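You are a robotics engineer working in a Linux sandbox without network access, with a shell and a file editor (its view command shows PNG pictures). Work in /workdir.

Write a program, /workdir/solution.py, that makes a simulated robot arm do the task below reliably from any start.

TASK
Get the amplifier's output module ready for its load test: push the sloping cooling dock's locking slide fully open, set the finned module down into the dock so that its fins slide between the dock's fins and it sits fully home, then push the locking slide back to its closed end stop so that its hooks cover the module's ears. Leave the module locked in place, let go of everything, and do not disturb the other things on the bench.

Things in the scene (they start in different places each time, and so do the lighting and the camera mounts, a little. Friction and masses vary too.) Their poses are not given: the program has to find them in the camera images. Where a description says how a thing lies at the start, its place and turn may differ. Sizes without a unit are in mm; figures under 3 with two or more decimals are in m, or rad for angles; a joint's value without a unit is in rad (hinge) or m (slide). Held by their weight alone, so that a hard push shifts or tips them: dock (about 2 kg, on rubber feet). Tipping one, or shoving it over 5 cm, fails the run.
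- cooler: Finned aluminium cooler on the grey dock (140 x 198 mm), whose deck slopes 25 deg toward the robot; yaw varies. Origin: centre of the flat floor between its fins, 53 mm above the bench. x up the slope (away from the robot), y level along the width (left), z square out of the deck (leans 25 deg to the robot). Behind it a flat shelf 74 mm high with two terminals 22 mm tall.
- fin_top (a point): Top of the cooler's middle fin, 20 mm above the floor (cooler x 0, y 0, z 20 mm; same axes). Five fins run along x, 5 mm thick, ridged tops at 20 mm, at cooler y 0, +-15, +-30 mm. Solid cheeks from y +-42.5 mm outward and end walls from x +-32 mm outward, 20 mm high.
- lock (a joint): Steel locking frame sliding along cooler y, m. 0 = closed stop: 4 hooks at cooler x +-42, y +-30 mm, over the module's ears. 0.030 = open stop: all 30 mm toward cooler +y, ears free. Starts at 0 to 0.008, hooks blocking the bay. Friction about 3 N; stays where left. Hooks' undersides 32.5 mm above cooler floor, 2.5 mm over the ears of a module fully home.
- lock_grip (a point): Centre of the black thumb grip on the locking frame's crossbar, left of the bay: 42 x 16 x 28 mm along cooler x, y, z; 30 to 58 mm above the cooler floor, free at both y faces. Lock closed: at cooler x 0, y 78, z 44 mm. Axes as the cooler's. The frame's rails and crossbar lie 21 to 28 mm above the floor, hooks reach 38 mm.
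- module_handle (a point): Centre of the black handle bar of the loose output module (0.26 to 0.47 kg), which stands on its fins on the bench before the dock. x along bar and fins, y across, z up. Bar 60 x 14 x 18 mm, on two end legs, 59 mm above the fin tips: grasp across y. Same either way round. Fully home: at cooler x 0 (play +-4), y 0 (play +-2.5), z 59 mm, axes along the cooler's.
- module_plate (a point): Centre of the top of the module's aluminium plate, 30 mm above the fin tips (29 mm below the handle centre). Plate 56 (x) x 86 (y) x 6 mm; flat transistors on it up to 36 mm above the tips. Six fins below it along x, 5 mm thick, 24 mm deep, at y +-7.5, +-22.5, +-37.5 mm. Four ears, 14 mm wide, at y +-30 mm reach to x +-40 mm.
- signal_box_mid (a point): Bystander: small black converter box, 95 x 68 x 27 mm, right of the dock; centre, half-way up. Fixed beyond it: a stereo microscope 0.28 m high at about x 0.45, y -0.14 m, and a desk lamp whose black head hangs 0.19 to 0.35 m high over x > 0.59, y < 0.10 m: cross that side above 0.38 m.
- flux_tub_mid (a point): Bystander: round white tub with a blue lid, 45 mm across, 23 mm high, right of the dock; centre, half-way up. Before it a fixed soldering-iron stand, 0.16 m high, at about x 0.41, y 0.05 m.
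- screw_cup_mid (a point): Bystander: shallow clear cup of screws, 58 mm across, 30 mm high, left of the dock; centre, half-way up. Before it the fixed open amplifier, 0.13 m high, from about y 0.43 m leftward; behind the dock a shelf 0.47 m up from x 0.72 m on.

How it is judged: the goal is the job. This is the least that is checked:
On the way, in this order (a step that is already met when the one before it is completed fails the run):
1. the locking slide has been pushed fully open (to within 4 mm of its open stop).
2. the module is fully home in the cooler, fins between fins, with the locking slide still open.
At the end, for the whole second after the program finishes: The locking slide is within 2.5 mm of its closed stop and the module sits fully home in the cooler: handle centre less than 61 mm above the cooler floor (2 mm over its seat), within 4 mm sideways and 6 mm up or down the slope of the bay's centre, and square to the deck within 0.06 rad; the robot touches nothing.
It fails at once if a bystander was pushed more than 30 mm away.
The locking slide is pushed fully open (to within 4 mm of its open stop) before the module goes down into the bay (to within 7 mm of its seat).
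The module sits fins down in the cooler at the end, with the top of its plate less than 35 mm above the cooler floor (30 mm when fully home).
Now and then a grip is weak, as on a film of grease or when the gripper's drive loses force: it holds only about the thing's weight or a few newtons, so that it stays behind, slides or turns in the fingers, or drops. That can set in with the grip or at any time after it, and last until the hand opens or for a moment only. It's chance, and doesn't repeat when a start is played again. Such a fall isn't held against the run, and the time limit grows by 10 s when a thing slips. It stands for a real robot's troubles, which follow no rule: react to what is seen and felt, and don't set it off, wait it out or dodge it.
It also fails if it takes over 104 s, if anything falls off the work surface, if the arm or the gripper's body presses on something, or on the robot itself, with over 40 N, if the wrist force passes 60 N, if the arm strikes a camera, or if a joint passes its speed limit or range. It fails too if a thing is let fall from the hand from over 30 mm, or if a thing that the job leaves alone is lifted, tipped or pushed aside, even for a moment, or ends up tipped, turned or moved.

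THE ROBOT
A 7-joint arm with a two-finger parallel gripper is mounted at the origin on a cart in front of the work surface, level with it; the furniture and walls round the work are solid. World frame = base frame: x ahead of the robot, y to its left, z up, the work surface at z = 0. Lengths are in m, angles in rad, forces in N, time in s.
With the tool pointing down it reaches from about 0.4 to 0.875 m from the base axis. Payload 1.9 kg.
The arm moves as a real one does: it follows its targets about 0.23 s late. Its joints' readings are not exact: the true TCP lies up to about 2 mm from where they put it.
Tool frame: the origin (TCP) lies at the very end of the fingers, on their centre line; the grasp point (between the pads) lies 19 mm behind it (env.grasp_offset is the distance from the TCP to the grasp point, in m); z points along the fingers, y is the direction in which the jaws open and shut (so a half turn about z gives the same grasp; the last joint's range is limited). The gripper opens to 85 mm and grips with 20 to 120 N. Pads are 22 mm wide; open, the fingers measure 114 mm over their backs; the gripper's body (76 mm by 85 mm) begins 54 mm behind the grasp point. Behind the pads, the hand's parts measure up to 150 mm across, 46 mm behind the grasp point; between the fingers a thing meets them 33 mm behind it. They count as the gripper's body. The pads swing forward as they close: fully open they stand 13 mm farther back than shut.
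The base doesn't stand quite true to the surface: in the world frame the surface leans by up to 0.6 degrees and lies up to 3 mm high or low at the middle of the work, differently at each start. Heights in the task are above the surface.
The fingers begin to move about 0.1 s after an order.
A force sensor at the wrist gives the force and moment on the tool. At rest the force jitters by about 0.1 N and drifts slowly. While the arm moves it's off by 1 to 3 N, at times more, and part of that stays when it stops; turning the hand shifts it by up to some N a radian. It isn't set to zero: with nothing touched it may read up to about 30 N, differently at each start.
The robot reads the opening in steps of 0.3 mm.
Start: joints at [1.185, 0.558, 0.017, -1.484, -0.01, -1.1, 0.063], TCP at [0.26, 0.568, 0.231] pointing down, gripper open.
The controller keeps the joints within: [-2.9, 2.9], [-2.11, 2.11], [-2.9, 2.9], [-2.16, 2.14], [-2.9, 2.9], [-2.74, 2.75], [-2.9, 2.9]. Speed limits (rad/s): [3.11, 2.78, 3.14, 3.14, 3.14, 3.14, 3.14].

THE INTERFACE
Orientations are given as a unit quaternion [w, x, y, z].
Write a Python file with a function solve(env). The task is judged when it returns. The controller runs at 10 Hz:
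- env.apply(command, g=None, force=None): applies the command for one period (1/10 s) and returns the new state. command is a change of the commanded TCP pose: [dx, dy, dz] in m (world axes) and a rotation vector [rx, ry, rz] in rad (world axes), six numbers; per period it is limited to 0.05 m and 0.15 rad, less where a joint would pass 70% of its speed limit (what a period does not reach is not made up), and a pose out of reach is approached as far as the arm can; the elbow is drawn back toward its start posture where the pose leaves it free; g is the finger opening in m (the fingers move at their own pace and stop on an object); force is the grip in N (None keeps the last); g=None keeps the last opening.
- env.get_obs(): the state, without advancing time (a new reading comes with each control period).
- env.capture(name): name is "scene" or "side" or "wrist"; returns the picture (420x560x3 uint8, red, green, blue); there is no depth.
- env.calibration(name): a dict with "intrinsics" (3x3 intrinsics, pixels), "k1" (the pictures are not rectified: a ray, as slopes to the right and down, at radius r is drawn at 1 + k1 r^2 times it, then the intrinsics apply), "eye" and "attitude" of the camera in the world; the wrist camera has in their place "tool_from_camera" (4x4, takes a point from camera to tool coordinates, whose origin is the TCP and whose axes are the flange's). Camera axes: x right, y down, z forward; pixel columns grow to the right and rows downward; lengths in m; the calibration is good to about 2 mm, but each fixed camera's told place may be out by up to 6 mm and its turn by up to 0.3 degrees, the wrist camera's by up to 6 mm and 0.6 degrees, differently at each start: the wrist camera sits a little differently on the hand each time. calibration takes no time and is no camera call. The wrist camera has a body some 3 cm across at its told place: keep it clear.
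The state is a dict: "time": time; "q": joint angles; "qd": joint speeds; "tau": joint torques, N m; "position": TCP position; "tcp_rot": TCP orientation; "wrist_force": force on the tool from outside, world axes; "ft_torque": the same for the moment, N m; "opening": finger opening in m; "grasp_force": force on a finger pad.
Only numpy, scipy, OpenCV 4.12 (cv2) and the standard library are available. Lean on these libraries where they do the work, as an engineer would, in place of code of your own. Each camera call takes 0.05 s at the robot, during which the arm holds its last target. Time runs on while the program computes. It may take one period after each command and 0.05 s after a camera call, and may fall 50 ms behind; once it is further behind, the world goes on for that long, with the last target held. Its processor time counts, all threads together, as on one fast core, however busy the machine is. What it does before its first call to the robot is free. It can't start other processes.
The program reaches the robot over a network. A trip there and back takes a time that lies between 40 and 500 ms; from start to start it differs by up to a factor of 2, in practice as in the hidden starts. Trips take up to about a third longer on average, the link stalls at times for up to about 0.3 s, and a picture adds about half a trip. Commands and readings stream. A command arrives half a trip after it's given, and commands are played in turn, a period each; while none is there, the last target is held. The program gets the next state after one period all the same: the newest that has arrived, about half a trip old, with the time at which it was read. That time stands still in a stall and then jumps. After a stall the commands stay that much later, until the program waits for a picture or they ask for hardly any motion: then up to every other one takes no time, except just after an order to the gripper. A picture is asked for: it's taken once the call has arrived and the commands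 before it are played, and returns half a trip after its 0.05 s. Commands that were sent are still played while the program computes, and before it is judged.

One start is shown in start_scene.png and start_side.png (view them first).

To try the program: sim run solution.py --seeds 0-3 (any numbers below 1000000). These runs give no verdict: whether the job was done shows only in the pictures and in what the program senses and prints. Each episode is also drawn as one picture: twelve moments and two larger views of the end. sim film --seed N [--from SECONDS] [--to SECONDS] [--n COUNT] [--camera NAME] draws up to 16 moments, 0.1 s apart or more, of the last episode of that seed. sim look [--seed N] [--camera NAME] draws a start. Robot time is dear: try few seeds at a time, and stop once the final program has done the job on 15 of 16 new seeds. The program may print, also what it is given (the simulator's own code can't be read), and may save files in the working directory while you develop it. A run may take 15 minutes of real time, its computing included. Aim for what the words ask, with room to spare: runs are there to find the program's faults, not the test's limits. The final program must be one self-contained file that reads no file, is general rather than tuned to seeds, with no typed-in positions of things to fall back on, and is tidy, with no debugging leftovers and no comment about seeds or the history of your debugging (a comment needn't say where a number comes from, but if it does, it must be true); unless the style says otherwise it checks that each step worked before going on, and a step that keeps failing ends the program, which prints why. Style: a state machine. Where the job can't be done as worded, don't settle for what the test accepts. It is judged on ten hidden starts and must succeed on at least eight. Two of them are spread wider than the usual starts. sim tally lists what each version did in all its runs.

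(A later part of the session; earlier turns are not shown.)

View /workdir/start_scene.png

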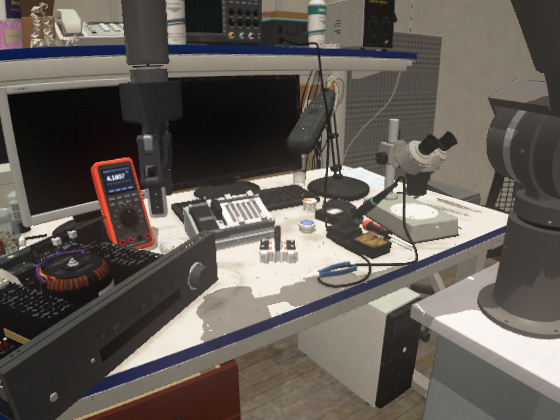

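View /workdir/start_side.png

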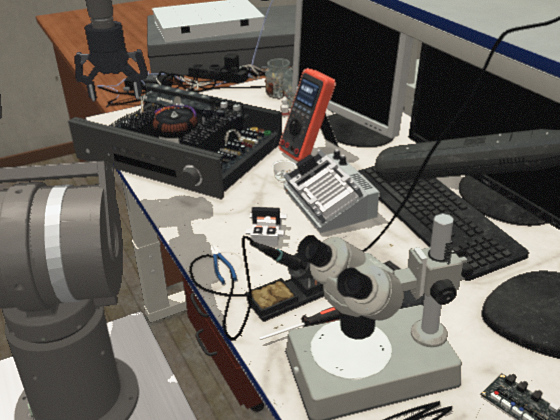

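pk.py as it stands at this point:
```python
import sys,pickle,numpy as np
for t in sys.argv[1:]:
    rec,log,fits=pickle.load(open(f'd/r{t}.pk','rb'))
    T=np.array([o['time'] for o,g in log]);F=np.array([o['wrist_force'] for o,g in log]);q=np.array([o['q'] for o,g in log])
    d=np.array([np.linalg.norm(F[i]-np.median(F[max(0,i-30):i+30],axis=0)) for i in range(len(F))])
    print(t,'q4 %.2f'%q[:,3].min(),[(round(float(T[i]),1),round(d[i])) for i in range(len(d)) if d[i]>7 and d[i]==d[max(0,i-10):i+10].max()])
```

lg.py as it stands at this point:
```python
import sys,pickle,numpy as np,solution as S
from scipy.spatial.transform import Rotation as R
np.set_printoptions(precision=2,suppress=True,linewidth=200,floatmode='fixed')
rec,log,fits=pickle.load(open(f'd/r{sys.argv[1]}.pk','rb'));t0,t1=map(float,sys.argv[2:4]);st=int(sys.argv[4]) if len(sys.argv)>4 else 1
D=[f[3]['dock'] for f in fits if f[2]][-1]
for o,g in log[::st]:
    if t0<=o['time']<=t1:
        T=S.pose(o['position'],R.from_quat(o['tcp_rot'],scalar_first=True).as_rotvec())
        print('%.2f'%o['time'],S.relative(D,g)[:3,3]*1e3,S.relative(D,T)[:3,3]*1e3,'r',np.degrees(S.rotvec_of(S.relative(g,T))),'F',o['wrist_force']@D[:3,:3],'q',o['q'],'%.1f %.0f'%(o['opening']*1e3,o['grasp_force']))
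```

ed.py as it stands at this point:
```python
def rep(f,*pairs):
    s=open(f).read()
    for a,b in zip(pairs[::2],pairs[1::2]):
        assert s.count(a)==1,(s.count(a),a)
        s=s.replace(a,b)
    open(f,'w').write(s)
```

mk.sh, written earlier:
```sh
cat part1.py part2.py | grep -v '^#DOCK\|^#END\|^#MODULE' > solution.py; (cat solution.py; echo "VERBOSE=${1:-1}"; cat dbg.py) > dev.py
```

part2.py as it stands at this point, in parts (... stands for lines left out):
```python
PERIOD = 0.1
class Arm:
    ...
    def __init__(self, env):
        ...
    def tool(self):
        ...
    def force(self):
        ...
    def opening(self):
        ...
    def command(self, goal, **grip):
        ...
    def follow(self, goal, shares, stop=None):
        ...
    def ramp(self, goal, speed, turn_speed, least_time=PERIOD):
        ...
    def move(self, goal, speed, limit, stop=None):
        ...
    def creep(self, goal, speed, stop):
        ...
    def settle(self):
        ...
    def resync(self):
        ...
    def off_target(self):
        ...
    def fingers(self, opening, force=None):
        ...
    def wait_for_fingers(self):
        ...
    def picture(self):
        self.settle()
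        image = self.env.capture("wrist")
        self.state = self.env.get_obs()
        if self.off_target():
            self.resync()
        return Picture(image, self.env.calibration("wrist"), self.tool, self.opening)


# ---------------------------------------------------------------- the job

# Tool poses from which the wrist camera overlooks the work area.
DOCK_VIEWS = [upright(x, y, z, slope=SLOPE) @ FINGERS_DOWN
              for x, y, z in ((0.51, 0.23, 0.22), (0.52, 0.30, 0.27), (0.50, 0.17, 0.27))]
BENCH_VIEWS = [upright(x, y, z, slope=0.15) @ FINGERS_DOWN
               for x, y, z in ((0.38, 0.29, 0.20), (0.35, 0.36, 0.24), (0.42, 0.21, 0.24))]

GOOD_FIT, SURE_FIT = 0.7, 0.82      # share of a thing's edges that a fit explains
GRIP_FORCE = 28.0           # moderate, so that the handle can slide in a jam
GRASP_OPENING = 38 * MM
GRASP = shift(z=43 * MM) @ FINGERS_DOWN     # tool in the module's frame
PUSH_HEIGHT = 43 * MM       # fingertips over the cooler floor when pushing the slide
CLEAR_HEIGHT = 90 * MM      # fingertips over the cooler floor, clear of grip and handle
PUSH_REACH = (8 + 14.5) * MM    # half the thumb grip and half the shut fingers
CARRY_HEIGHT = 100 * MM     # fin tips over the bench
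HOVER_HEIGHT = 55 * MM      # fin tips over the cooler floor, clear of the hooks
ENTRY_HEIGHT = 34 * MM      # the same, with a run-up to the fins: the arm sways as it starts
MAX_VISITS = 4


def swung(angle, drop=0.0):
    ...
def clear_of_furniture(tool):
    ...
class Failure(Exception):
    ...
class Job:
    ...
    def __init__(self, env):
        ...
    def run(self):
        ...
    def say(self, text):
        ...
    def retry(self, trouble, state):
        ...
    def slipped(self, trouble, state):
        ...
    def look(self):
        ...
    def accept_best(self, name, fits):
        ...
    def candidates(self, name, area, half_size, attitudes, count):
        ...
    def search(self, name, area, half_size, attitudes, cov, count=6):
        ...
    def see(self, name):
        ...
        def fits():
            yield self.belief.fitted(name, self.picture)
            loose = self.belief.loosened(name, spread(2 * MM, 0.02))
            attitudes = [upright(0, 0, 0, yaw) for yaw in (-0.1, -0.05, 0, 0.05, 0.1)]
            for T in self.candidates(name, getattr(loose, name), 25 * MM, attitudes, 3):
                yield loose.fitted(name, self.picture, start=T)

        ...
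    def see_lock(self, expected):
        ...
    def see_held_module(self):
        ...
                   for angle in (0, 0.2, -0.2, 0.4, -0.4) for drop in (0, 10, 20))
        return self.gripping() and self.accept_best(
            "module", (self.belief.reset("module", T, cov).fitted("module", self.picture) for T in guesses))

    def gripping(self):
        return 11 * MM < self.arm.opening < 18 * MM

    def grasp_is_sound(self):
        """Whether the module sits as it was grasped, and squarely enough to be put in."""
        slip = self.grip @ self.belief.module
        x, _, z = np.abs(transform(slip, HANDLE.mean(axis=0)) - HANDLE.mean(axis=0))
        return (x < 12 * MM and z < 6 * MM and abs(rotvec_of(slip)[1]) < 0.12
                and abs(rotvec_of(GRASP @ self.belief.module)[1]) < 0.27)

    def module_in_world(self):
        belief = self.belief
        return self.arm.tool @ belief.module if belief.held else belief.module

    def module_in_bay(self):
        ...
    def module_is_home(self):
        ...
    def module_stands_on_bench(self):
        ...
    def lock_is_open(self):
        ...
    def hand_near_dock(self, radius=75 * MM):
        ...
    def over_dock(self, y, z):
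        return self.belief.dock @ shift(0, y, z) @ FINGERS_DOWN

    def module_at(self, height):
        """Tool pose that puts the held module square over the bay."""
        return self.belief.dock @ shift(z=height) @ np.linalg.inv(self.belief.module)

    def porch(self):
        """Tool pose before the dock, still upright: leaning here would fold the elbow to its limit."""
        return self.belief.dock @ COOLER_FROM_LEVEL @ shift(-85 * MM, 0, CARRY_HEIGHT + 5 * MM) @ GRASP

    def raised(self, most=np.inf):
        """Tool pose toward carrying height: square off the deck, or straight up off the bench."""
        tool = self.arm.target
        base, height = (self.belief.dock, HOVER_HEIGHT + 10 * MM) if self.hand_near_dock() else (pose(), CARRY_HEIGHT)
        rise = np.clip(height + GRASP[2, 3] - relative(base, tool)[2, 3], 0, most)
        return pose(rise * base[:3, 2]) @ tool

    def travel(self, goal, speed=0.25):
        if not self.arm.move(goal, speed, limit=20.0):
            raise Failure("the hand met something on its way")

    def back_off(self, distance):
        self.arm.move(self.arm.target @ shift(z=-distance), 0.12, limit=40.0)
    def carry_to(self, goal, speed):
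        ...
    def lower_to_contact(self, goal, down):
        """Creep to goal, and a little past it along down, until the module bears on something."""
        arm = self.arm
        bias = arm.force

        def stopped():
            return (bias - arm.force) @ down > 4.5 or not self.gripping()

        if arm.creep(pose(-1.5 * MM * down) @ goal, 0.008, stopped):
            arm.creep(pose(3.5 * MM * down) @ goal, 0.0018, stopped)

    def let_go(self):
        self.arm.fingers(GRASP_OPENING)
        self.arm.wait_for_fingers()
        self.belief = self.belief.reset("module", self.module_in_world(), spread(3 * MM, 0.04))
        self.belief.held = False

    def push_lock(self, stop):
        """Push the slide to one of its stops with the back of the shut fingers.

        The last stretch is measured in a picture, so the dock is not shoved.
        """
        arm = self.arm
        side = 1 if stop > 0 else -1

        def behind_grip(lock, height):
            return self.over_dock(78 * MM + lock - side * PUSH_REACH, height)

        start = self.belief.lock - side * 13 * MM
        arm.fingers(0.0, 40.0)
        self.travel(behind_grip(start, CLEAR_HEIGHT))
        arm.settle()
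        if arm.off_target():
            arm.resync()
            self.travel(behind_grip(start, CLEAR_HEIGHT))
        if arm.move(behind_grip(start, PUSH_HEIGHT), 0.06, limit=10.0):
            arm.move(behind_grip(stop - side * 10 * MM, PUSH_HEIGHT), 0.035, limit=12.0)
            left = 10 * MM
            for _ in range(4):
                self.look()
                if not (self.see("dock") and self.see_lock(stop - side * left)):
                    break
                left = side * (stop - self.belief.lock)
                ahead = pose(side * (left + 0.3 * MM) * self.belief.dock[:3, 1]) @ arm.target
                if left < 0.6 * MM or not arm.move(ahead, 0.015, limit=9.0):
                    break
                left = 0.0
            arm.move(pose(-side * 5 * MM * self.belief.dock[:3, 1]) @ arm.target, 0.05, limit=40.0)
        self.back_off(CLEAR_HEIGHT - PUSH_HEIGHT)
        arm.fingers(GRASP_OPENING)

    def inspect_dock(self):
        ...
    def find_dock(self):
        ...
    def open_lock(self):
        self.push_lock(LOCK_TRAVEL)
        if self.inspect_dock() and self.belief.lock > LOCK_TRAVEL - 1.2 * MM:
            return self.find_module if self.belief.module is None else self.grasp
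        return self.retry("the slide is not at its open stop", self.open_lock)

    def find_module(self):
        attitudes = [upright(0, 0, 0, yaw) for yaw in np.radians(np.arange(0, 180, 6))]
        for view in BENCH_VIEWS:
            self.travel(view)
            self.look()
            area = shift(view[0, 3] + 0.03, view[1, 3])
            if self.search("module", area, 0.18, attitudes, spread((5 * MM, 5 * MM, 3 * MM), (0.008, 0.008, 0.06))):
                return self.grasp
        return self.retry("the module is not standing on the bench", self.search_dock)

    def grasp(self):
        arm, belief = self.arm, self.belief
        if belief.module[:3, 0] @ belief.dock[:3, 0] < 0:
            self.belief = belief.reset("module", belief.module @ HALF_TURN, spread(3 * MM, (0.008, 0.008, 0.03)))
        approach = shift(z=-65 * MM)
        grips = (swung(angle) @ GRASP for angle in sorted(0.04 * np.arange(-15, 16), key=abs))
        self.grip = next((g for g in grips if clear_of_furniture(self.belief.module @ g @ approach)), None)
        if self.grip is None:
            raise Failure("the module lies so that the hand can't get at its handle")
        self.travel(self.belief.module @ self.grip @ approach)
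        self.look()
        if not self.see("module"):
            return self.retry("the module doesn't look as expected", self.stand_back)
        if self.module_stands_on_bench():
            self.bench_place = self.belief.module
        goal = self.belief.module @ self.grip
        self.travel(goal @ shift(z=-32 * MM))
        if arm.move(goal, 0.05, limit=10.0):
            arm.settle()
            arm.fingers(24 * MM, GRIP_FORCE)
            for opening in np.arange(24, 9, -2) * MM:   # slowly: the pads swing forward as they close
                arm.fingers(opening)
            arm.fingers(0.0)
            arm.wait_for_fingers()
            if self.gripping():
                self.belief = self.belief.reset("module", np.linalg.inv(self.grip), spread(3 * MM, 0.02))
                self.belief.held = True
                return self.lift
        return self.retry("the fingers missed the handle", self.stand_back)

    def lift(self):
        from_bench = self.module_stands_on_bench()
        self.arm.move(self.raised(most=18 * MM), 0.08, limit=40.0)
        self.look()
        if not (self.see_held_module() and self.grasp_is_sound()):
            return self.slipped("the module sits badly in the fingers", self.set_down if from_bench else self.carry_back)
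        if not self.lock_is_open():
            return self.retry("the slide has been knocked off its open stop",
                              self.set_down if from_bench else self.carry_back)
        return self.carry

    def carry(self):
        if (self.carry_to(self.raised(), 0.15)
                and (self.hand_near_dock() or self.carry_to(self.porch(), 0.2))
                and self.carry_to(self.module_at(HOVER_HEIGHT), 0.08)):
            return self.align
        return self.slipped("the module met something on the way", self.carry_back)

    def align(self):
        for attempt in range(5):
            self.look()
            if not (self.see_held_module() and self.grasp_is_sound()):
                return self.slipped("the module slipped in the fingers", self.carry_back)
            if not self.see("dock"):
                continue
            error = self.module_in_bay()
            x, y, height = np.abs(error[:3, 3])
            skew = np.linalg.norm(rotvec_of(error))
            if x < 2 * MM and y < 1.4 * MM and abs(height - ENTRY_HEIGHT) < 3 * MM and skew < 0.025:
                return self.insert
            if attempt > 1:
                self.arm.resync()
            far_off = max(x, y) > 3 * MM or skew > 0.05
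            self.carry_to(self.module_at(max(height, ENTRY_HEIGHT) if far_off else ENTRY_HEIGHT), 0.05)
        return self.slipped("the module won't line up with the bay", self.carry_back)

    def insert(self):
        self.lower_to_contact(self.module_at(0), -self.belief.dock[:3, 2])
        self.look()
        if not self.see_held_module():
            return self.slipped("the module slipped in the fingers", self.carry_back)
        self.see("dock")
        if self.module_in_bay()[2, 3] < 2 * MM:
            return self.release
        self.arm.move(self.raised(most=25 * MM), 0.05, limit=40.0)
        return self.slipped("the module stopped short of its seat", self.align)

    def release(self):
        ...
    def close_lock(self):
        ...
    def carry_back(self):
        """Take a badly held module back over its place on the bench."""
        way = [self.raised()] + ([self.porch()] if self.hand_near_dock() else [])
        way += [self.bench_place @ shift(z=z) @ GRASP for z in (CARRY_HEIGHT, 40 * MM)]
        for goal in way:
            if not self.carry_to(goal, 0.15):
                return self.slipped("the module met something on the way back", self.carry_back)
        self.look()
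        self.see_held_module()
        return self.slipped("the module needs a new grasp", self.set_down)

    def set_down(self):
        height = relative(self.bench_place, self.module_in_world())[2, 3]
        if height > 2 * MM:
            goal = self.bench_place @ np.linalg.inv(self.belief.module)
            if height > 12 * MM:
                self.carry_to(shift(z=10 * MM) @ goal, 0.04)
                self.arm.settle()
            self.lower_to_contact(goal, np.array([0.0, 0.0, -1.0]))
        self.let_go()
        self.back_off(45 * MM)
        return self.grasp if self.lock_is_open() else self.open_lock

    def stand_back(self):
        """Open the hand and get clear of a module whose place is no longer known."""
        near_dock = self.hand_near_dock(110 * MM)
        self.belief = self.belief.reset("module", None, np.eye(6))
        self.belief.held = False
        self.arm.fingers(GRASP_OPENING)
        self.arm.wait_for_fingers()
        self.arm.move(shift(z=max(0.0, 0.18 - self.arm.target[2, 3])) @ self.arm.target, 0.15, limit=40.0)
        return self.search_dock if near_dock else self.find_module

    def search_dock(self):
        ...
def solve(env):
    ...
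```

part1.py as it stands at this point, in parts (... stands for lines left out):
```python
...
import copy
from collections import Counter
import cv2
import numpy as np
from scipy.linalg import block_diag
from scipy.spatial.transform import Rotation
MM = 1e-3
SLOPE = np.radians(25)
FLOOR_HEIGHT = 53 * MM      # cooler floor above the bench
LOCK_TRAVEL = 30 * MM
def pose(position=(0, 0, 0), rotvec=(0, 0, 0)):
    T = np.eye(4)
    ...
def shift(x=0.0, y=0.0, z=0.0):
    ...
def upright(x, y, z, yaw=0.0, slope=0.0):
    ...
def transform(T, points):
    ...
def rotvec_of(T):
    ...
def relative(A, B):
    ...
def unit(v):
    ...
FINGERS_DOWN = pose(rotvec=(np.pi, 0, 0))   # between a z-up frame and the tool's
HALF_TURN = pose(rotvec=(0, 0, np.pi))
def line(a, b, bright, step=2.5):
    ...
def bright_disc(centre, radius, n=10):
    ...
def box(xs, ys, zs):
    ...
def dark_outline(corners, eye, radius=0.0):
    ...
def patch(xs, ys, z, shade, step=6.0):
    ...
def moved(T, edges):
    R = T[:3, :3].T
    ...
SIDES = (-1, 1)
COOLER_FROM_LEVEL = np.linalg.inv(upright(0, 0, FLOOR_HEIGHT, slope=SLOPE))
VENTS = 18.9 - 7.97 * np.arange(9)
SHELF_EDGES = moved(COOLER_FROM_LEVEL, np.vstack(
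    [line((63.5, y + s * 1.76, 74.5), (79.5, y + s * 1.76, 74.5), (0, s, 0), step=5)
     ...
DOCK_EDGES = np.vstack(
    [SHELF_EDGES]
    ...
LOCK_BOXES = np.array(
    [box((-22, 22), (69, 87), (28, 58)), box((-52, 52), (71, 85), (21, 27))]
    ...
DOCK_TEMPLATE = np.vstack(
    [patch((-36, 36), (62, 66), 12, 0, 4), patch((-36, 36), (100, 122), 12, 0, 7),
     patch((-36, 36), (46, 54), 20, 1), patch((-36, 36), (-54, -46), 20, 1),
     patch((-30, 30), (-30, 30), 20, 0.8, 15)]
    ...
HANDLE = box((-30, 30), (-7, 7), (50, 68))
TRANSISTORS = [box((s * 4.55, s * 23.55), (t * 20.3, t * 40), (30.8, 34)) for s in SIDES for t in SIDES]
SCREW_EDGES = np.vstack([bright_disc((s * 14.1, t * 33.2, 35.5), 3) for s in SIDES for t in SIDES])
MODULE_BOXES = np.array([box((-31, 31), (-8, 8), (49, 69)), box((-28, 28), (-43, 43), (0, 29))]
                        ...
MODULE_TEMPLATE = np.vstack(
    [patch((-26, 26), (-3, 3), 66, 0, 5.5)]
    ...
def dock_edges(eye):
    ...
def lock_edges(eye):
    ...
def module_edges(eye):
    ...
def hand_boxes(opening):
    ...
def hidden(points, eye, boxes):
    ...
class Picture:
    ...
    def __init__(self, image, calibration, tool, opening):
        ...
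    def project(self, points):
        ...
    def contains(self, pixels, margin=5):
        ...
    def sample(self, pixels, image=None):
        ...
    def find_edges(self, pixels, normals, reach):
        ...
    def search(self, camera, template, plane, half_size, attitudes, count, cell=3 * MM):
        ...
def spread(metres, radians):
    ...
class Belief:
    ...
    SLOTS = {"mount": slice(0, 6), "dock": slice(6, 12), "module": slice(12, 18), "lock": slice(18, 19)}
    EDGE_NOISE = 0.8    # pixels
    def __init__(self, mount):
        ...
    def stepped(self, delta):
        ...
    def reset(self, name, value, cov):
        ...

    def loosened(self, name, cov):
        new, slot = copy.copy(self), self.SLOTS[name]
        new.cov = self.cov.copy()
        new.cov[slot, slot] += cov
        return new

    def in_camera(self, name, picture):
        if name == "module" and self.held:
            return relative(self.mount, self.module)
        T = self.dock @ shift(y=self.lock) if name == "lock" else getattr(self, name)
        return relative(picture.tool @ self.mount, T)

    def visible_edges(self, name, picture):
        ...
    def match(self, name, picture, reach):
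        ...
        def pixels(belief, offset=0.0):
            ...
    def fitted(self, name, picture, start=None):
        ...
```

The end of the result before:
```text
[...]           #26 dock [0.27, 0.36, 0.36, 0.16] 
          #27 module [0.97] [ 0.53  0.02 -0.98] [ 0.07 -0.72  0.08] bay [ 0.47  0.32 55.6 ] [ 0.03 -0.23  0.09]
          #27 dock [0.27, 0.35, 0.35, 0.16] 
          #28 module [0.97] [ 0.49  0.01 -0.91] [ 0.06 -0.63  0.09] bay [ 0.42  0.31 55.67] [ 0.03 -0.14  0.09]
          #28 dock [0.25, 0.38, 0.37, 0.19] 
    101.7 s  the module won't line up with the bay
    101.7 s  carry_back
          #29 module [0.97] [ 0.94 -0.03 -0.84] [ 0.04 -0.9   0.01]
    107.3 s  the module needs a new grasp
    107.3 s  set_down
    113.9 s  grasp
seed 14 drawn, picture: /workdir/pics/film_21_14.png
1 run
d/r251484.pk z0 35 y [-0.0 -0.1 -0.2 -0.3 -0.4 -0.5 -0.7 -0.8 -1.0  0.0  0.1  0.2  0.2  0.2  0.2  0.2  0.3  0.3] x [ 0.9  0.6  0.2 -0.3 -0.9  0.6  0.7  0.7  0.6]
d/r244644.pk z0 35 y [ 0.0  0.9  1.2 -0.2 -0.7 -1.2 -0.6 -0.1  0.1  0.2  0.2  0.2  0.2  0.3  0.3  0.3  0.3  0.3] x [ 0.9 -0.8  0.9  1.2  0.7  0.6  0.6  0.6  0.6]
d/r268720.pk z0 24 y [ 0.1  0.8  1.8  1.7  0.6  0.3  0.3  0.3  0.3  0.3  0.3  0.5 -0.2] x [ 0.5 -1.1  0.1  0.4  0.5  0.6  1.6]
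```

```bash
cd /workdir; sim film --seed 14 --from 41 --to 49 --n 12 --camera wrist; python3 pk.py 244644 251484; python3 lg.py 244644 24.5 27 | cut -c1-130,170-
```

View /workdir/pics/film_21_14.png

View /workdir/pics/film_20_12.png

```text
picture: /workdir/pics/part_1_14.png
244644 q4 -1.98 [(13.7, 10), (26.4, 30), (42.3, 17)]
251484 q4 -1.98 [(42.2, 16)]
24.58 [ -57.38 -153.89   13.58] [ -56.86 -153.61   14.29] r [-0.01  0.09 -0.00] F [ 2.45  8.53 -2.91] q [ 0.54  0.74 -0.20 -1.84 -
24.68 [ -57.38 -153.89   13.58] [ -56.93 -153.64   14.22] r [-0.02  0.09 -0.00] F [ 2.31  8.48 -2.99] q [ 0.54  0.74 -0.20 -1.84 -
24.77 [ -57.38 -153.89   13.58] [ -57.00 -153.66   14.16] r [-0.02  0.09 -0.00] F [ 2.39  8.61 -2.76] q [ 0.54  0.74 -0.20 -1.84 -
24.88 [ -57.38 -153.89   13.58] [ -57.06 -153.68   14.10] r [-0.03  0.08 -0.00] F [ 2.36  8.59 -2.77] q [ 0.54  0.74 -0.20 -1.84 -
24.98 [ -57.38 -153.89   13.58] [ -57.13 -153.70   14.03] r [-0.04  0.08 -0.00] F [ 2.33  8.67 -2.83] q [ 0.54  0.74 -0.19 -1.84 -
25.08 [ -57.38 -153.89   13.58] [ -57.24 -153.84   13.98] r [-0.06  0.08 -0.00] F [ 2.20  8.52 -2.90] q [ 0.54  0.74 -0.19 -1.84 -
25.18 [ -57.38 -153.89   13.58] [ -57.27 -153.97   13.95] r [-0.07  0.07  0.00] F [ 2.10  7.37 -1.25] q [ 0.54  0.74 -0.19 -1.84 -
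25.27 [ -57.38 -153.89   13.58] [ -57.23 -153.96   13.90] r [-0.07  0.07  0.00] F [ 2.42  7.05 -1.00] q [ 0.54  0.74 -0.19 -1.84 -
25.38 [ -57.38 -153.89   13.58] [ -57.14 -153.91   13.90] r [-0.07  0.08 -0.01] F [3.97 8.18 8.08] q [ 0.54  0.74 -0.19 -1.84 -0.0
25.48 [ -57.38 -153.89   13.58] [ -57.12 -153.91   13.88] r [-0.08  0.08 -0.01] F [ 2.86  7.84 10.38] q [ 0.54  0.74 -0.19 -1.84 -
25.58 [ -57.38 -153.89   13.58] [ -57.08 -153.90   13.86] r [-0.08  0.09 -0.01] F [ 3.01  7.87 12.32] q [ 0.54  0.74 -0.19 -1.84 -
25.68 [ -57.38 -153.89   13.58] [ -57.04 -153.90   13.83] r [-0.08  0.09 -0.02] F [ 3.37  7.97 14.64] q [ 0.54  0.74 -0.19 -1.84 -
25.77 [ -57.38 -153.89   13.58] [ -56.99 -153.89   13.80] r [-0.09  0.09 -0.02] F [ 3.62  8.11 15.83] q [ 0.54  0.74 -0.19 -1.84 -
25.88 [ -57.38 -153.89   13.58] [ -56.94 -153.89   13.78] r [-0.09  0.10 -0.02] F [ 4.02  8.24 17.47] q [ 0.53  0.74 -0.19 -1.84 -
25.98 [ -57.38 -153.89   13.58] [ -56.89 -153.89   13.74] r [-0.09  0.10 -0.02] F [ 4.63  8.52 18.67] q [ 0.53  0.74 -0.19 -1.84 -
26.08 [ -57.38 -153.89   13.58] [ -56.85 -153.89   13.72] r [-0.09  0.10 -0.03] F [ 4.92  8.20 19.19] q [ 0.53  0.74 -0.19 -1.84 -
26.18 [ -56.19 -153.90   16.13] [ -56.83 -153.89   13.70] r [-0.10  0.11 -0.03] F [ 4.67  8.54 23.05] q [ 0.53  0.74 -0.19 -1.84 -
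26.27 [ -53.58 -153.93   21.74] [ -56.77 -153.89   13.67] r [-0.10  0.11 -0.03] F [ 5.47  8.60 23.11] q [ 0.53  0.74 -0.19 -1.84 -
26.38 [ -50.97 -153.95   27.34] [ -56.76 -153.89   13.66] r [-0.10  0.11 -0.03] F [ 5.03  8.52 26.53] q [ 0.53  0.74 -0.19 -1.84 -
26.48 [ -49.78 -153.96   29.89] [ -56.64 -153.85   13.68] r [-0.09  0.12 -0.04] F [3.08 7.09 4.02] q [ 0.53  0.74 -0.19 -1.84 -0.0
26.58 [ -49.78 -153.96   29.89] [ -56.11 -153.10   14.52] r [ 0.01  0.11 -0.04] F [ 0.90  9.01 -7.46] q [ 0.53  0.74 -0.19 -1.84 -
26.68 [ -49.78 -153.96   29.89] [ -55.64 -153.60   19.04] r [-0.13 -0.02 -0.04] F [ 0.02  8.53 -6.82] q [ 0.53  0.73 -0.19 -1.84 -
26.77 [ -49.78 -153.96   29.89] [ -53.66 -153.78   24.13] r [-0.09 -0.01 -0.05] F [ 0.59  8.54 -6.83] q [ 0.53  0.72 -0.19 -1.84 -
26.88 [ -49.78 -153.96   29.89] [ -52.13 -153.85   28.09] r [-0.04 -0.00 -0.04] F [ 0.59  8.46 -6.44] q [ 0.53  0.71 -0.19 -1.84 -
26.98 [ -49.78 -153.96   29.89] [ -51.80 -154.07   29.69] r [-0.07 -0.02 -0.02] F [ 0.26  8.38 -6.79] q [ 0.53  0.71 -0.19 -1.84 -
```

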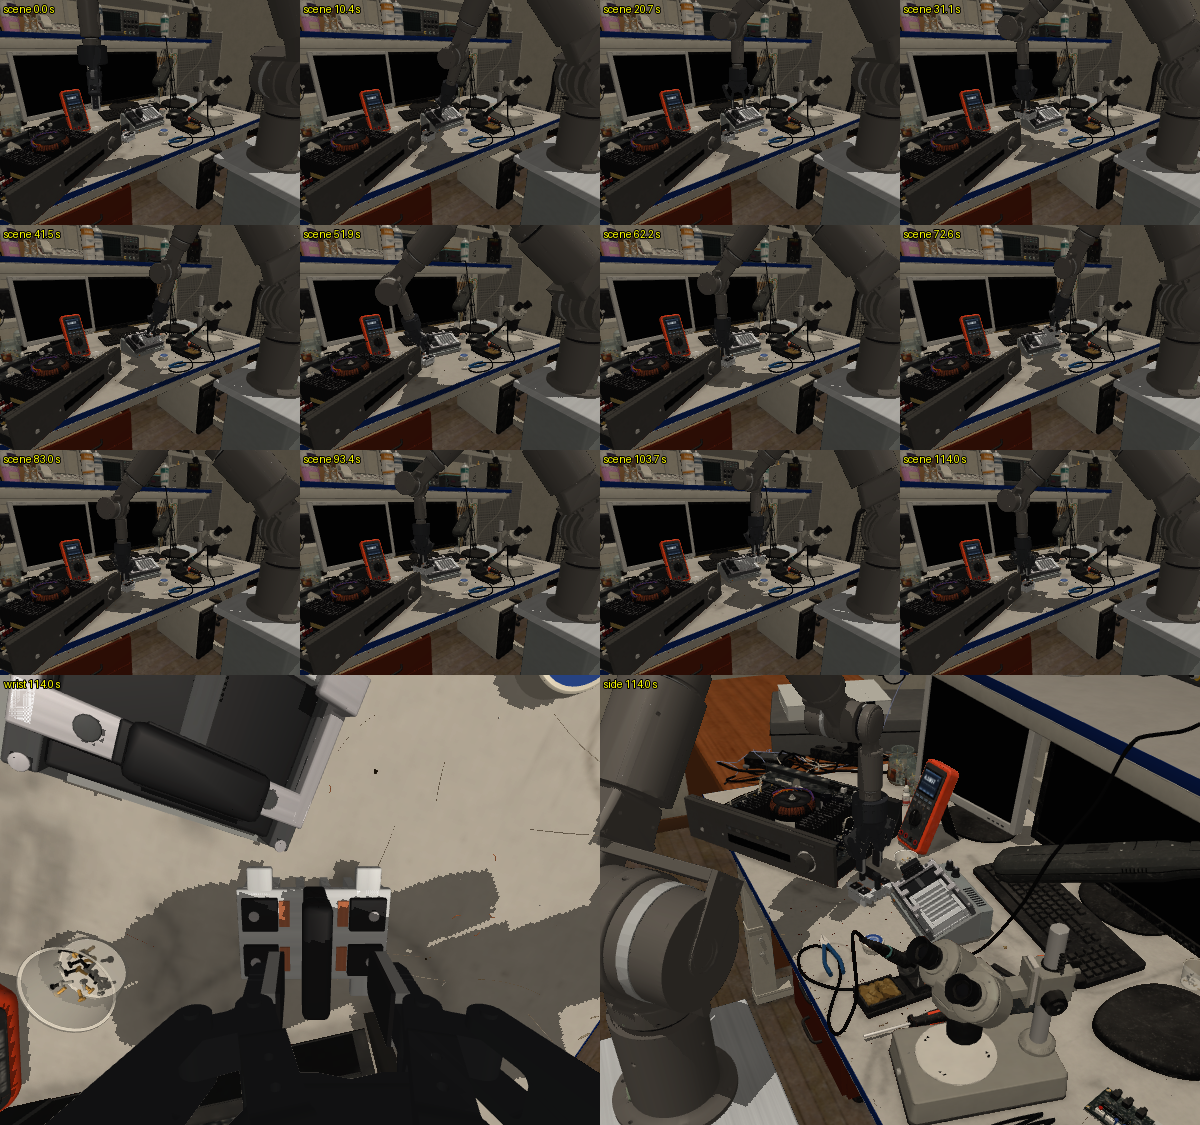

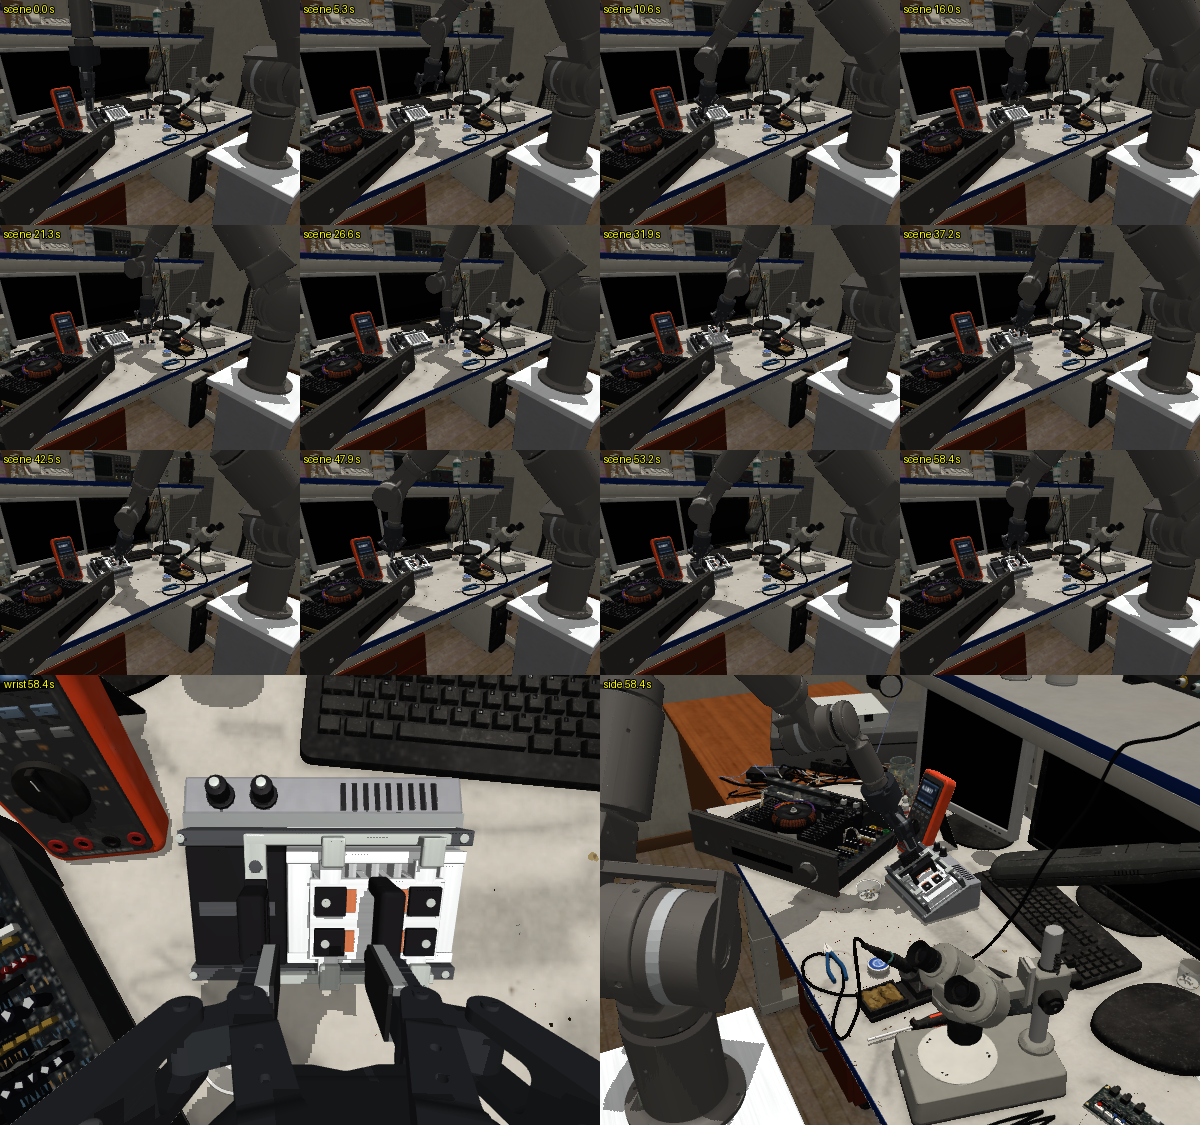

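```bash
cd /workdir; python3 - <<'E'
from ed import rep
rep('part2.py',
'((0.38, 0.29, 0.20), (0.35, 0.36, 0.24), (0.42, 0.21, 0.24))','((0.39, 0.28, 0.23), (0.33, 0.33, 0.22), (0.48, 0.36, 0.22), (0.47, 0.19, 0.22))',
'"module", area, 0.18,','"module", area, 0.2,',
'CARRY_HEIGHT = 100 * MM     # fin tips over the bench','''CARRY_HEIGHT = 130 * MM     # fin tips over the bench, clear of the whole dock
MOST_SAG = 30 * MM          # how much lower a module that has slipped can hang
MOST_SWING = 0.27           # turn of the module in the fingers that the hand makes up for''',
'''            loose = self.belief.loosened(name, spread(2 * MM, 0.02))
            attitudes = [upright(0, 0, 0, yaw) for yaw in (-0.1, -0.05, 0, 0.05, 0.1)]
            for T in self.candidates(name, getattr(loose, name), 25 * MM, attitudes, 3):
                yield loose.fitted(name, self.picture, start=T)
''','''            believed = getattr(self.belief, name)
            level = upright(0, 0, 0, slope=SLOPE if name == "dock" else 0.0)    # the dock slides on the bench
            attitudes = [upright(0, 0, 0, yaw) @ level for yaw in 0.05 * np.arange(-6, 7)]
            for T in self.candidates(name, believed @ np.linalg.inv(level), 50 * MM, attitudes, 4):
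                way = relative(believed, T)
                cov = spread(max(2 * MM, np.linalg.norm(way[:3, 3]) / 2), max(0.02, np.linalg.norm(rotvec_of(way)) / 2))
                yield self.belief.loosened(name, cov).fitted(name, self.picture, start=T)
''',
'''    def grasp_is_sound(self):
        """Whether the module sits as it was grasped, and squarely enough to be put in."""
        slip = self.grip @ self.belief.module
        x, _, z = np.abs(transform(slip, HANDLE.mean(axis=0)) - HANDLE.mean(axis=0))
        return (x < 12 * MM and z < 6 * MM and abs(rotvec_of(slip)[1]) < 0.12
                and abs(rotvec_of(GRASP @ self.belief.module)[1]) < 0.27)
''','''    def sits_within(self, grip, slide, swing):
        """Whether the held module has slid and swung less than that from the given grip."""
        slip, handle = grip @ self.belief.module, HANDLE.mean(axis=0)
        return np.linalg.norm(transform(slip, handle) - handle) < slide and abs(rotvec_of(slip)[1]) < swing

    def fit_to_insert(self):
        return self.sits_within(GRASP, 13 * MM, MOST_SWING)
''',
'''    def porch(self):
''','''    def porch(self, height):
''',
'shift(-85 * MM, 0, CARRY_HEIGHT + 5 * MM)','shift(-85 * MM, 0, height)',
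'''    def travel(self, goal''','''    def straight_up(self, height):
        """Tool pose with the fingertips at least that high over the bench."""
        return shift(z=max(0.0, height - self.arm.target[2, 3])) @ self.arm.target

    def travel(self, goal''',
'''            return self.find_module if self.belief.module is None else self.grasp
''','''            return self.find_module
''',
'''        arm, belief = self.arm, self.belief
        if belief.module[:3, 0] @ belief.dock[:3, 0] < 0:
            self.belief = belief.reset("module", belief.module @ HALF_TURN, spread(3 * MM, (0.008, 0.008, 0.03)))
        approach = shift(z=-65 * MM)
        grips = (swung(angle) @ GRASP for angle in sorted(0.04 * np.arange(-15, 16), key=abs))
        self.grip = next((g for g in grips if clear_of_furniture(self.belief.module @ g @ approach)), None)
        if self.grip is None:
            raise Failure("the module lies so that the hand can't get at its handle")
        self.travel(self.belief.module @ self.grip @ approach)
''','''        arm = self.arm
        self.choose_grip()
        self.travel(self.belief.module @ self.grip @ APPROACH)
''',
'''    def push_lock(self, stop):''','''    def choose_grip(self):
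        """Take the module the way round, and at the slant, that needs least turning and keeps the arm clear."""
        options = []
        for half_turn in (False, True):
            module = self.belief.module @ HALF_TURN if half_turn else self.belief.module
            yaw = np.arctan2(module[1, 0], module[0, 0])
            for angle in 0.04 * np.arange(-15, 16):
                if YAW_RANGE[0] < yaw < YAW_RANGE[1] and clear_of_furniture(module @ swung(angle) @ GRASP @ APPROACH):
                    options.append((abs(angle) + 0.1 * abs(yaw), half_turn, angle))
        if not options:
            raise Failure("the module lies so that the hand can't get at its handle")
        _, half_turn, angle = min(options)
        self.grip = swung(angle) @ GRASP
        if half_turn:
            self.belief = self.belief.half_turned()

    def push_lock(self, stop):''',
'''PUSH_HEIGHT = 43''','''APPROACH = shift(z=-65 * MM)                # from the grasp back to where the hand looks first
YAW_RANGE = (-1.9, 2.6)     # of the hand, within the last joint's range
PUSH_HEIGHT = 43''',
'''            arm.fingers(0.0)
''','''            arm.command(self.raised(most=1.5 * MM), g=0.0)
''',
'''        if not (self.see_held_module() and self.grasp_is_sound()):
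            return self.slipped("the module sits badly in the fingers", self.set_down if from_bench else self.carry_back)
        if not self.lock_is_open():
            return self.retry("the slide has been knocked off its open stop",
                              self.set_down if from_bench else self.carry_back)
''','''        put_down = self.set_down if from_bench else self.carry_back
        if not (self.see_held_module() and self.sits_within(self.grip, 7 * MM, 0.12) and self.fit_to_insert()):
            return self.slipped("the module sits badly in the fingers", put_down)
        if not self.lock_is_open():
            return self.retry("the slide has been knocked off its open stop", put_down)
''',
'self.carry_to(self.porch(), 0.2)','self.carry_to(self.porch(CARRY_HEIGHT), 0.2)',
'self.carry_to(self.module_at(HOVER_HEIGHT), 0.08)','self.carry_to(self.module_at(HOVER_HEIGHT), 0.1)',
'self.see_held_module() and self.grasp_is_sound()','self.see_held_module() and self.fit_to_insert()',
'''            if not self.see("dock"):
                continue
''','''            if not self.see("dock"):
                self.trouble = "the dock can't be made out"
                continue
''' if 0 else '''            if not self.see("dock"):
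                continue
''',
'''        self.lower_to_contact(self.module_at(0), -self.belief.dock[:3, 2])
        self.look()
        if not self.see_held_module():
            return self.slipped("the module slipped in the fingers", self.carry_back)
''','''        grip = np.linalg.inv(self.belief.module)
        self.lower_to_contact(self.module_at(0), -self.belief.dock[:3, 2])
        self.look()
        if not (self.see_held_module() and self.sits_within(grip, 5 * MM, 0.1)):
            return self.slipped("the module slipped onto the dock", self.release)
''',
'''        way = [self.raised()] + ([self.porch()] if self.hand_near_dock() else [])
        way += [self.bench_place @ shift(z=z) @ GRASP for z in (CARRY_HEIGHT, 40 * MM)]
        for goal in way:
            if not self.carry_to(goal, 0.15):
                return self.slipped("the module met something on the way back", self.carry_back)
''','''        height = CARRY_HEIGHT + MOST_SAG
        if not (self.carry_to(self.raised(), 0.15)
                and self.carry_to(self.straight_up(height + GRASP[2, 3]), 0.15)
                and self.carry_to(self.bench_place @ shift(z=height) @ GRASP, 0.2)
                and self.carry_to(self.bench_place @ shift(z=MOST_SAG + 10 * MM) @ GRASP, 0.15)):
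            return self.slipped("the module met something on the way back", self.carry_back)
''',
'''        return self.grasp if self.lock_is_open() else self.open_lock
''','''        if self.lock_is_open():
            return self.grasp
        self.travel(self.straight_up(0.16))
        return self.open_lock
''',
'self.arm.move(shift(z=max(0.0, 0.18 - self.arm.target[2, 3])) @ self.arm.target, 0.15, limit=40.0)','self.arm.move(self.straight_up(0.18), 0.15, limit=40.0)',
'''    def porch(self, height):''','''    def porch(self):''','shift(-85 * MM, 0, height)','shift(-85 * MM, 0, CARRY_HEIGHT)','self.porch(CARRY_HEIGHT)','self.porch()')
rep('part1.py','''    def in_camera(self''','''    def half_turned(self):
        """The same belief with the module's frame the other way round."""
        new, slot = copy.copy(self), self.SLOTS["module"]
        signs = np.ones(19)
        signs[slot] = (-1, -1, 1, -1, -1, 1)
        new.module, new.cov = self.module @ HALF_TURN, self.cov * np.outer(signs, signs)
        return new

    def in_camera(self''')
E
sh mk.sh 1 "('insert',8,.02,3)"; sim run dev.py --seeds 14 | grep -v ' lock \['; sh mk.sh 1;  sim run dev.py --seeds 12 | grep -v ' lock \['
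```

```text
seed 14: ran (80.4 s, 1.13 s of it while the program computed)
  peaks (forces smoothed over 0.04 s; joint_speed as a share of its limit): {'wrist_N': 16.61, 'joint_speed': 0.38}
  printed:
      0.0 s  find_dock
          #0 dock [0.95] [564.3  175.7   54.32] yaw 5.5
          #1 dock [0.97] [566.61 171.5   54.74] yaw 5.6
      6.5 s  open_lock
          #2 dock [0.92] [566.27 173.69  54.3 ] yaw 5.7
          #3 dock [0.93] [566.22 173.7   54.26] yaw 5.7
          #4 dock [0.98] [566.3  173.69  54.63] yaw 5.7
     16.1 s  find_module
          #5 module [0.96] [488.91 369.69  -0.78] [ -0.1    0.04 107.89]
     19.1 s  grasp
          #6 module [1.0] [490.75 371.24  -0.26] [  0.25  -0.42 -72.03]
     27.2 s  lift
          #7 module [0.97] [ 1.13 -0.02 -0.87] [ 0.11 -1.11 -0.01]
     28.7 s  carry
     32.7 s  align
          #8 module [0.96] [ 0.71  0.02 -0.71] [ 0.12 -0.73  0.02] bay [ 0.24  0.36 55.9 ] [0.02 0.26 0.03]
          #8 dock [0.93] [567.77 175.06  55.34] yaw 5.7 bay [ 0.28  0.24 56.37] [0.08 0.31 0.04]
          #9 module [0.96] [ 0.63  0.01 -0.8 ] [ 0.13 -0.68  0.  ] bay [ 1.93 -1.53 34.46] [-0.04 -0.19 -0.22]
          #9 dock [0.94] [568.34 174.5   55.45] yaw 5.7 bay [ 1.46 -0.95 34.6 ] [ 0.05 -0.14 -0.18]
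     36.5 s  insert
       INJECT 37.3
          #10 module [0.35, 0.98] [-10.83   0.03 -16.25] [ 0.07 19.74  0.1 ] bay [-10.68   2.13  14.18] [ 0.05 20.23  0.24]
     39.2 s  the module slipped onto the dock
     39.2 s  release
          #11 dock [0.88] [568.09 175.2   55.83] yaw 5.6 bay [-9.69  1.48 14.29] [ 0.11 20.23  0.26]
          #11 module [0.98] [552.57 175.6   61.62] [ 0.27 -4.15  5.84] bay [-11.61   1.85  11.36] [ 0.43 21.31  0.29]
     42.2 s  the module is not home
     42.2 s  search_dock
          #12 dock [0.81, 0.17, 0.82, 0.13, 0.2] [568.42 175.02  56.26] yaw 5.5
          #12 module [0.94] [553.24 175.4   60.94] [ 0.27 -4.61  5.72] bay [-11.51   1.8   10.88] [ 0.33 20.87  0.22]
     44.2 s  grasp
          #13 module [0.98] [553.04 176.16  60.52] [ 0.11 -4.59  5.72] bay [-11.77   2.56  10.53] [ 0.17 20.9   0.25]
     51.8 s  lift
          #14 module [0.97] [ 0.03 -0.06  0.12] [ 0.03 -0.31  0.09] bay [-10.92   3.79  30.92] [ 0.29 20.48  0.37]
     53.4 s  carry
     54.6 s  align
          #15 module [0.96] [-0.11 -0.07 -0.  ] [ 0.   -0.27  0.09] bay [-2.01 -0.76 55.38] [-0.09  0.09  0.  ]
          #15 dock [0.94] [567.86 174.9   55.87] yaw 5.6 bay [-1.37 -0.7  55.31] [-0.05  0.17 -0.11]
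          #16 module [0.97] [-0.05 -0.05  0.04] [ 0.   -0.3   0.08] bay [ 0.87  0.62 34.67] [ 0.05 -0.14 -0.03]
          #16 dock [0.94] [568.18 175.17  55.95] yaw 5.6 bay [ 0.52  0.4  34.75] [ 0.   -0.14  0.  ]
     57.8 s  insert
          #17 module [0.97] [0.18 0.01 0.08] [ 0.08 -0.55  0.13] bay [ 0.66  0.23 -0.26] [ 0.09 -0.33 -0.01]
          #17 dock [0.84] [568.16 174.87  56.11] yaw 5.6 bay [ 0.63  0.52 -0.42] [ 0.18 -0.4  -0.01]
     64.6 s  release
          #18 dock [0.93] [568.11 175.03  56.18] yaw 5.6 bay [ 1.66  0.84 -0.42] [ 0.18 -0.45 -0.01]
          #18 module [0.99] [565.97 175.58  54.29] [  1.22 -26.24   5.34] bay [-2.99  0.77 -0.87] [ 0.25 -0.71 -0.14]
     67.4 s  close_lock
          #19 dock [0.95] [567.95 175.08  55.67] yaw 5.6 bay [-2.31  0.69 -0.41] [ 0.17 -0.66 -0.17]
          #20 dock [0.98] [567.88 175.15  55.6 ] yaw 5.6 bay [-2.23  0.61 -0.37] [ 0.13 -0.61 -0.12]
          #21 dock [0.96] [568.18 175.17  56.2 ] yaw 5.7 bay [-2.75  0.62 -0.78] [ 0.12 -0.71 -0.17]
          #21 module [0.98] [564.45 174.54  54.1 ] [  1.1  -25.35   5.53] bay [-4.33 -0.25 -0.26] [0.1  0.16 0.  ]
     78.9 s  slide at -0.2 mm, module at x -4.3, y -0.3, z -0.3 mm in the bay
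     78.9 s  done: the module is home and locked
    tag 254455
seed 14 drawn, picture: /workdir/pics/film_22_14.png
1 run
seed 12: ran (59.61 s, 0.33 s of it while the program computed)
  peaks (forces smoothed over 0.04 s; joint_speed as a share of its limit): {'wrist_N': 25.11, 'joint_speed': 0.42}
  printed:
      0.0 s  find_dock
          #0 dock [0.95] [615.08 310.67  58.56] yaw 0.1
          #1 dock [0.95] [614.25 310.39  57.33] yaw 0.4
      6.7 s  open_lock
          #2 dock [0.91] [613.96 310.39  56.95] yaw 0.5
          #3 dock [0.94] [613.89 310.23  57.02] yaw 0.4
          #4 dock [0.97] [613.85 310.6   57.36] yaw 0.4
     15.9 s  find_module
          #5 module [0.98] [553.23 154.     0.13] [ -0.01  -0.09 147.72]
     19.1 s  grasp
          #6 module [1.0] [555.03 154.42   1.95] [  0.12  -0.15 -32.1 ]
     26.6 s  lift
          #7 module [0.95] [-9.14  0.05  0.96] [0.04 9.22 0.12]
     28.6 s  carry
     31.8 s  align
          #8 module [0.92] [-13.42   0.07  -3.85] [ 0.1  10.83  0.12] bay [-3.46  0.25 49.64] [0.08 1.51 0.  ]
          #8 dock [0.96] [614.89 308.59  59.09] yaw 0.4 bay [-4.01 -0.06 48.54] [ 0.09  1.56 -0.01]
          #9 module [0.95] [-13.64   0.07  -3.83] [ 0.12 10.96  0.12] bay [-0.31 -0.65 48.98] [-0.02  0.09 -0.03]
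          #9 dock [0.97] [614.63 308.33  58.92] yaw 0.5 bay [ 0.01 -0.41 49.  ] [-0.01  0.08 -0.04]
          #10 module [0.93] [-13.57   0.08  -3.93] [ 0.13 10.83  0.1 ] bay [ 1.26  1.01 34.55] [ 0.12 -0.31 -0.01]
          #10 dock [0.94] [614.85 308.74  59.17] yaw 0.4 bay [ 0.98  0.58 34.42] [ 0.14 -0.25  0.01]
     36.6 s  insert
          #11 module [0.93] [-13.73   0.17  -3.74] [ 0.21 11.17  0.13] bay [ 0.83  0.53 -0.73] [ 0.14  0.2  -0.03]
          #11 dock [0.95] [614.91 308.33  59.54] yaw 0.4 bay [ 0.65  0.91 -1.07] [ 0.28  0.22 -0.02]
     43.9 s  release
          #12 dock [0.94] [614.82 308.32  59.6 ] yaw 0.4 bay [ 1.14  1.5  -1.13] [ 0.37  0.24 -0.03]
          #12 module [1.0] [612.63 309.41  57.05] [  0.06 -24.88   0.22] bay [-3.76  1.12 -1.4 ] [ 0.34  0.42 -0.17]
     46.7 s  close_lock
          #13 dock [0.94] [614.72 308.33  57.66] yaw 0.4 bay [-2.7   1.01  0.63] [ 0.21  0.36 -0.14]
          #14 dock [0.96] [614.85 308.32  57.61] yaw 0.4 bay [-2.8   1.02  0.73] [ 0.19  0.4  -0.15]
          #15 dock [0.93] [614.56 308.23  57.76] yaw 0.3 bay [-2.59  1.11  0.47] [ 0.19  0.29 -0.04]
          #15 module [0.99] [610.41 308.44  55.14] [  0.05 -24.85   0.12] bay [-4.85  0.24 -0.72] [ 0.23  0.32 -0.16]
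     58.1 s  slide at -0.1 mm, module at x -4.8, y 0.2, z -0.7 mm in the bay
     58.1 s  done: the module is home and locked
    tag 244644
seed 12 drawn, picture: /workdir/pics/film_23_12.png
1 run
```

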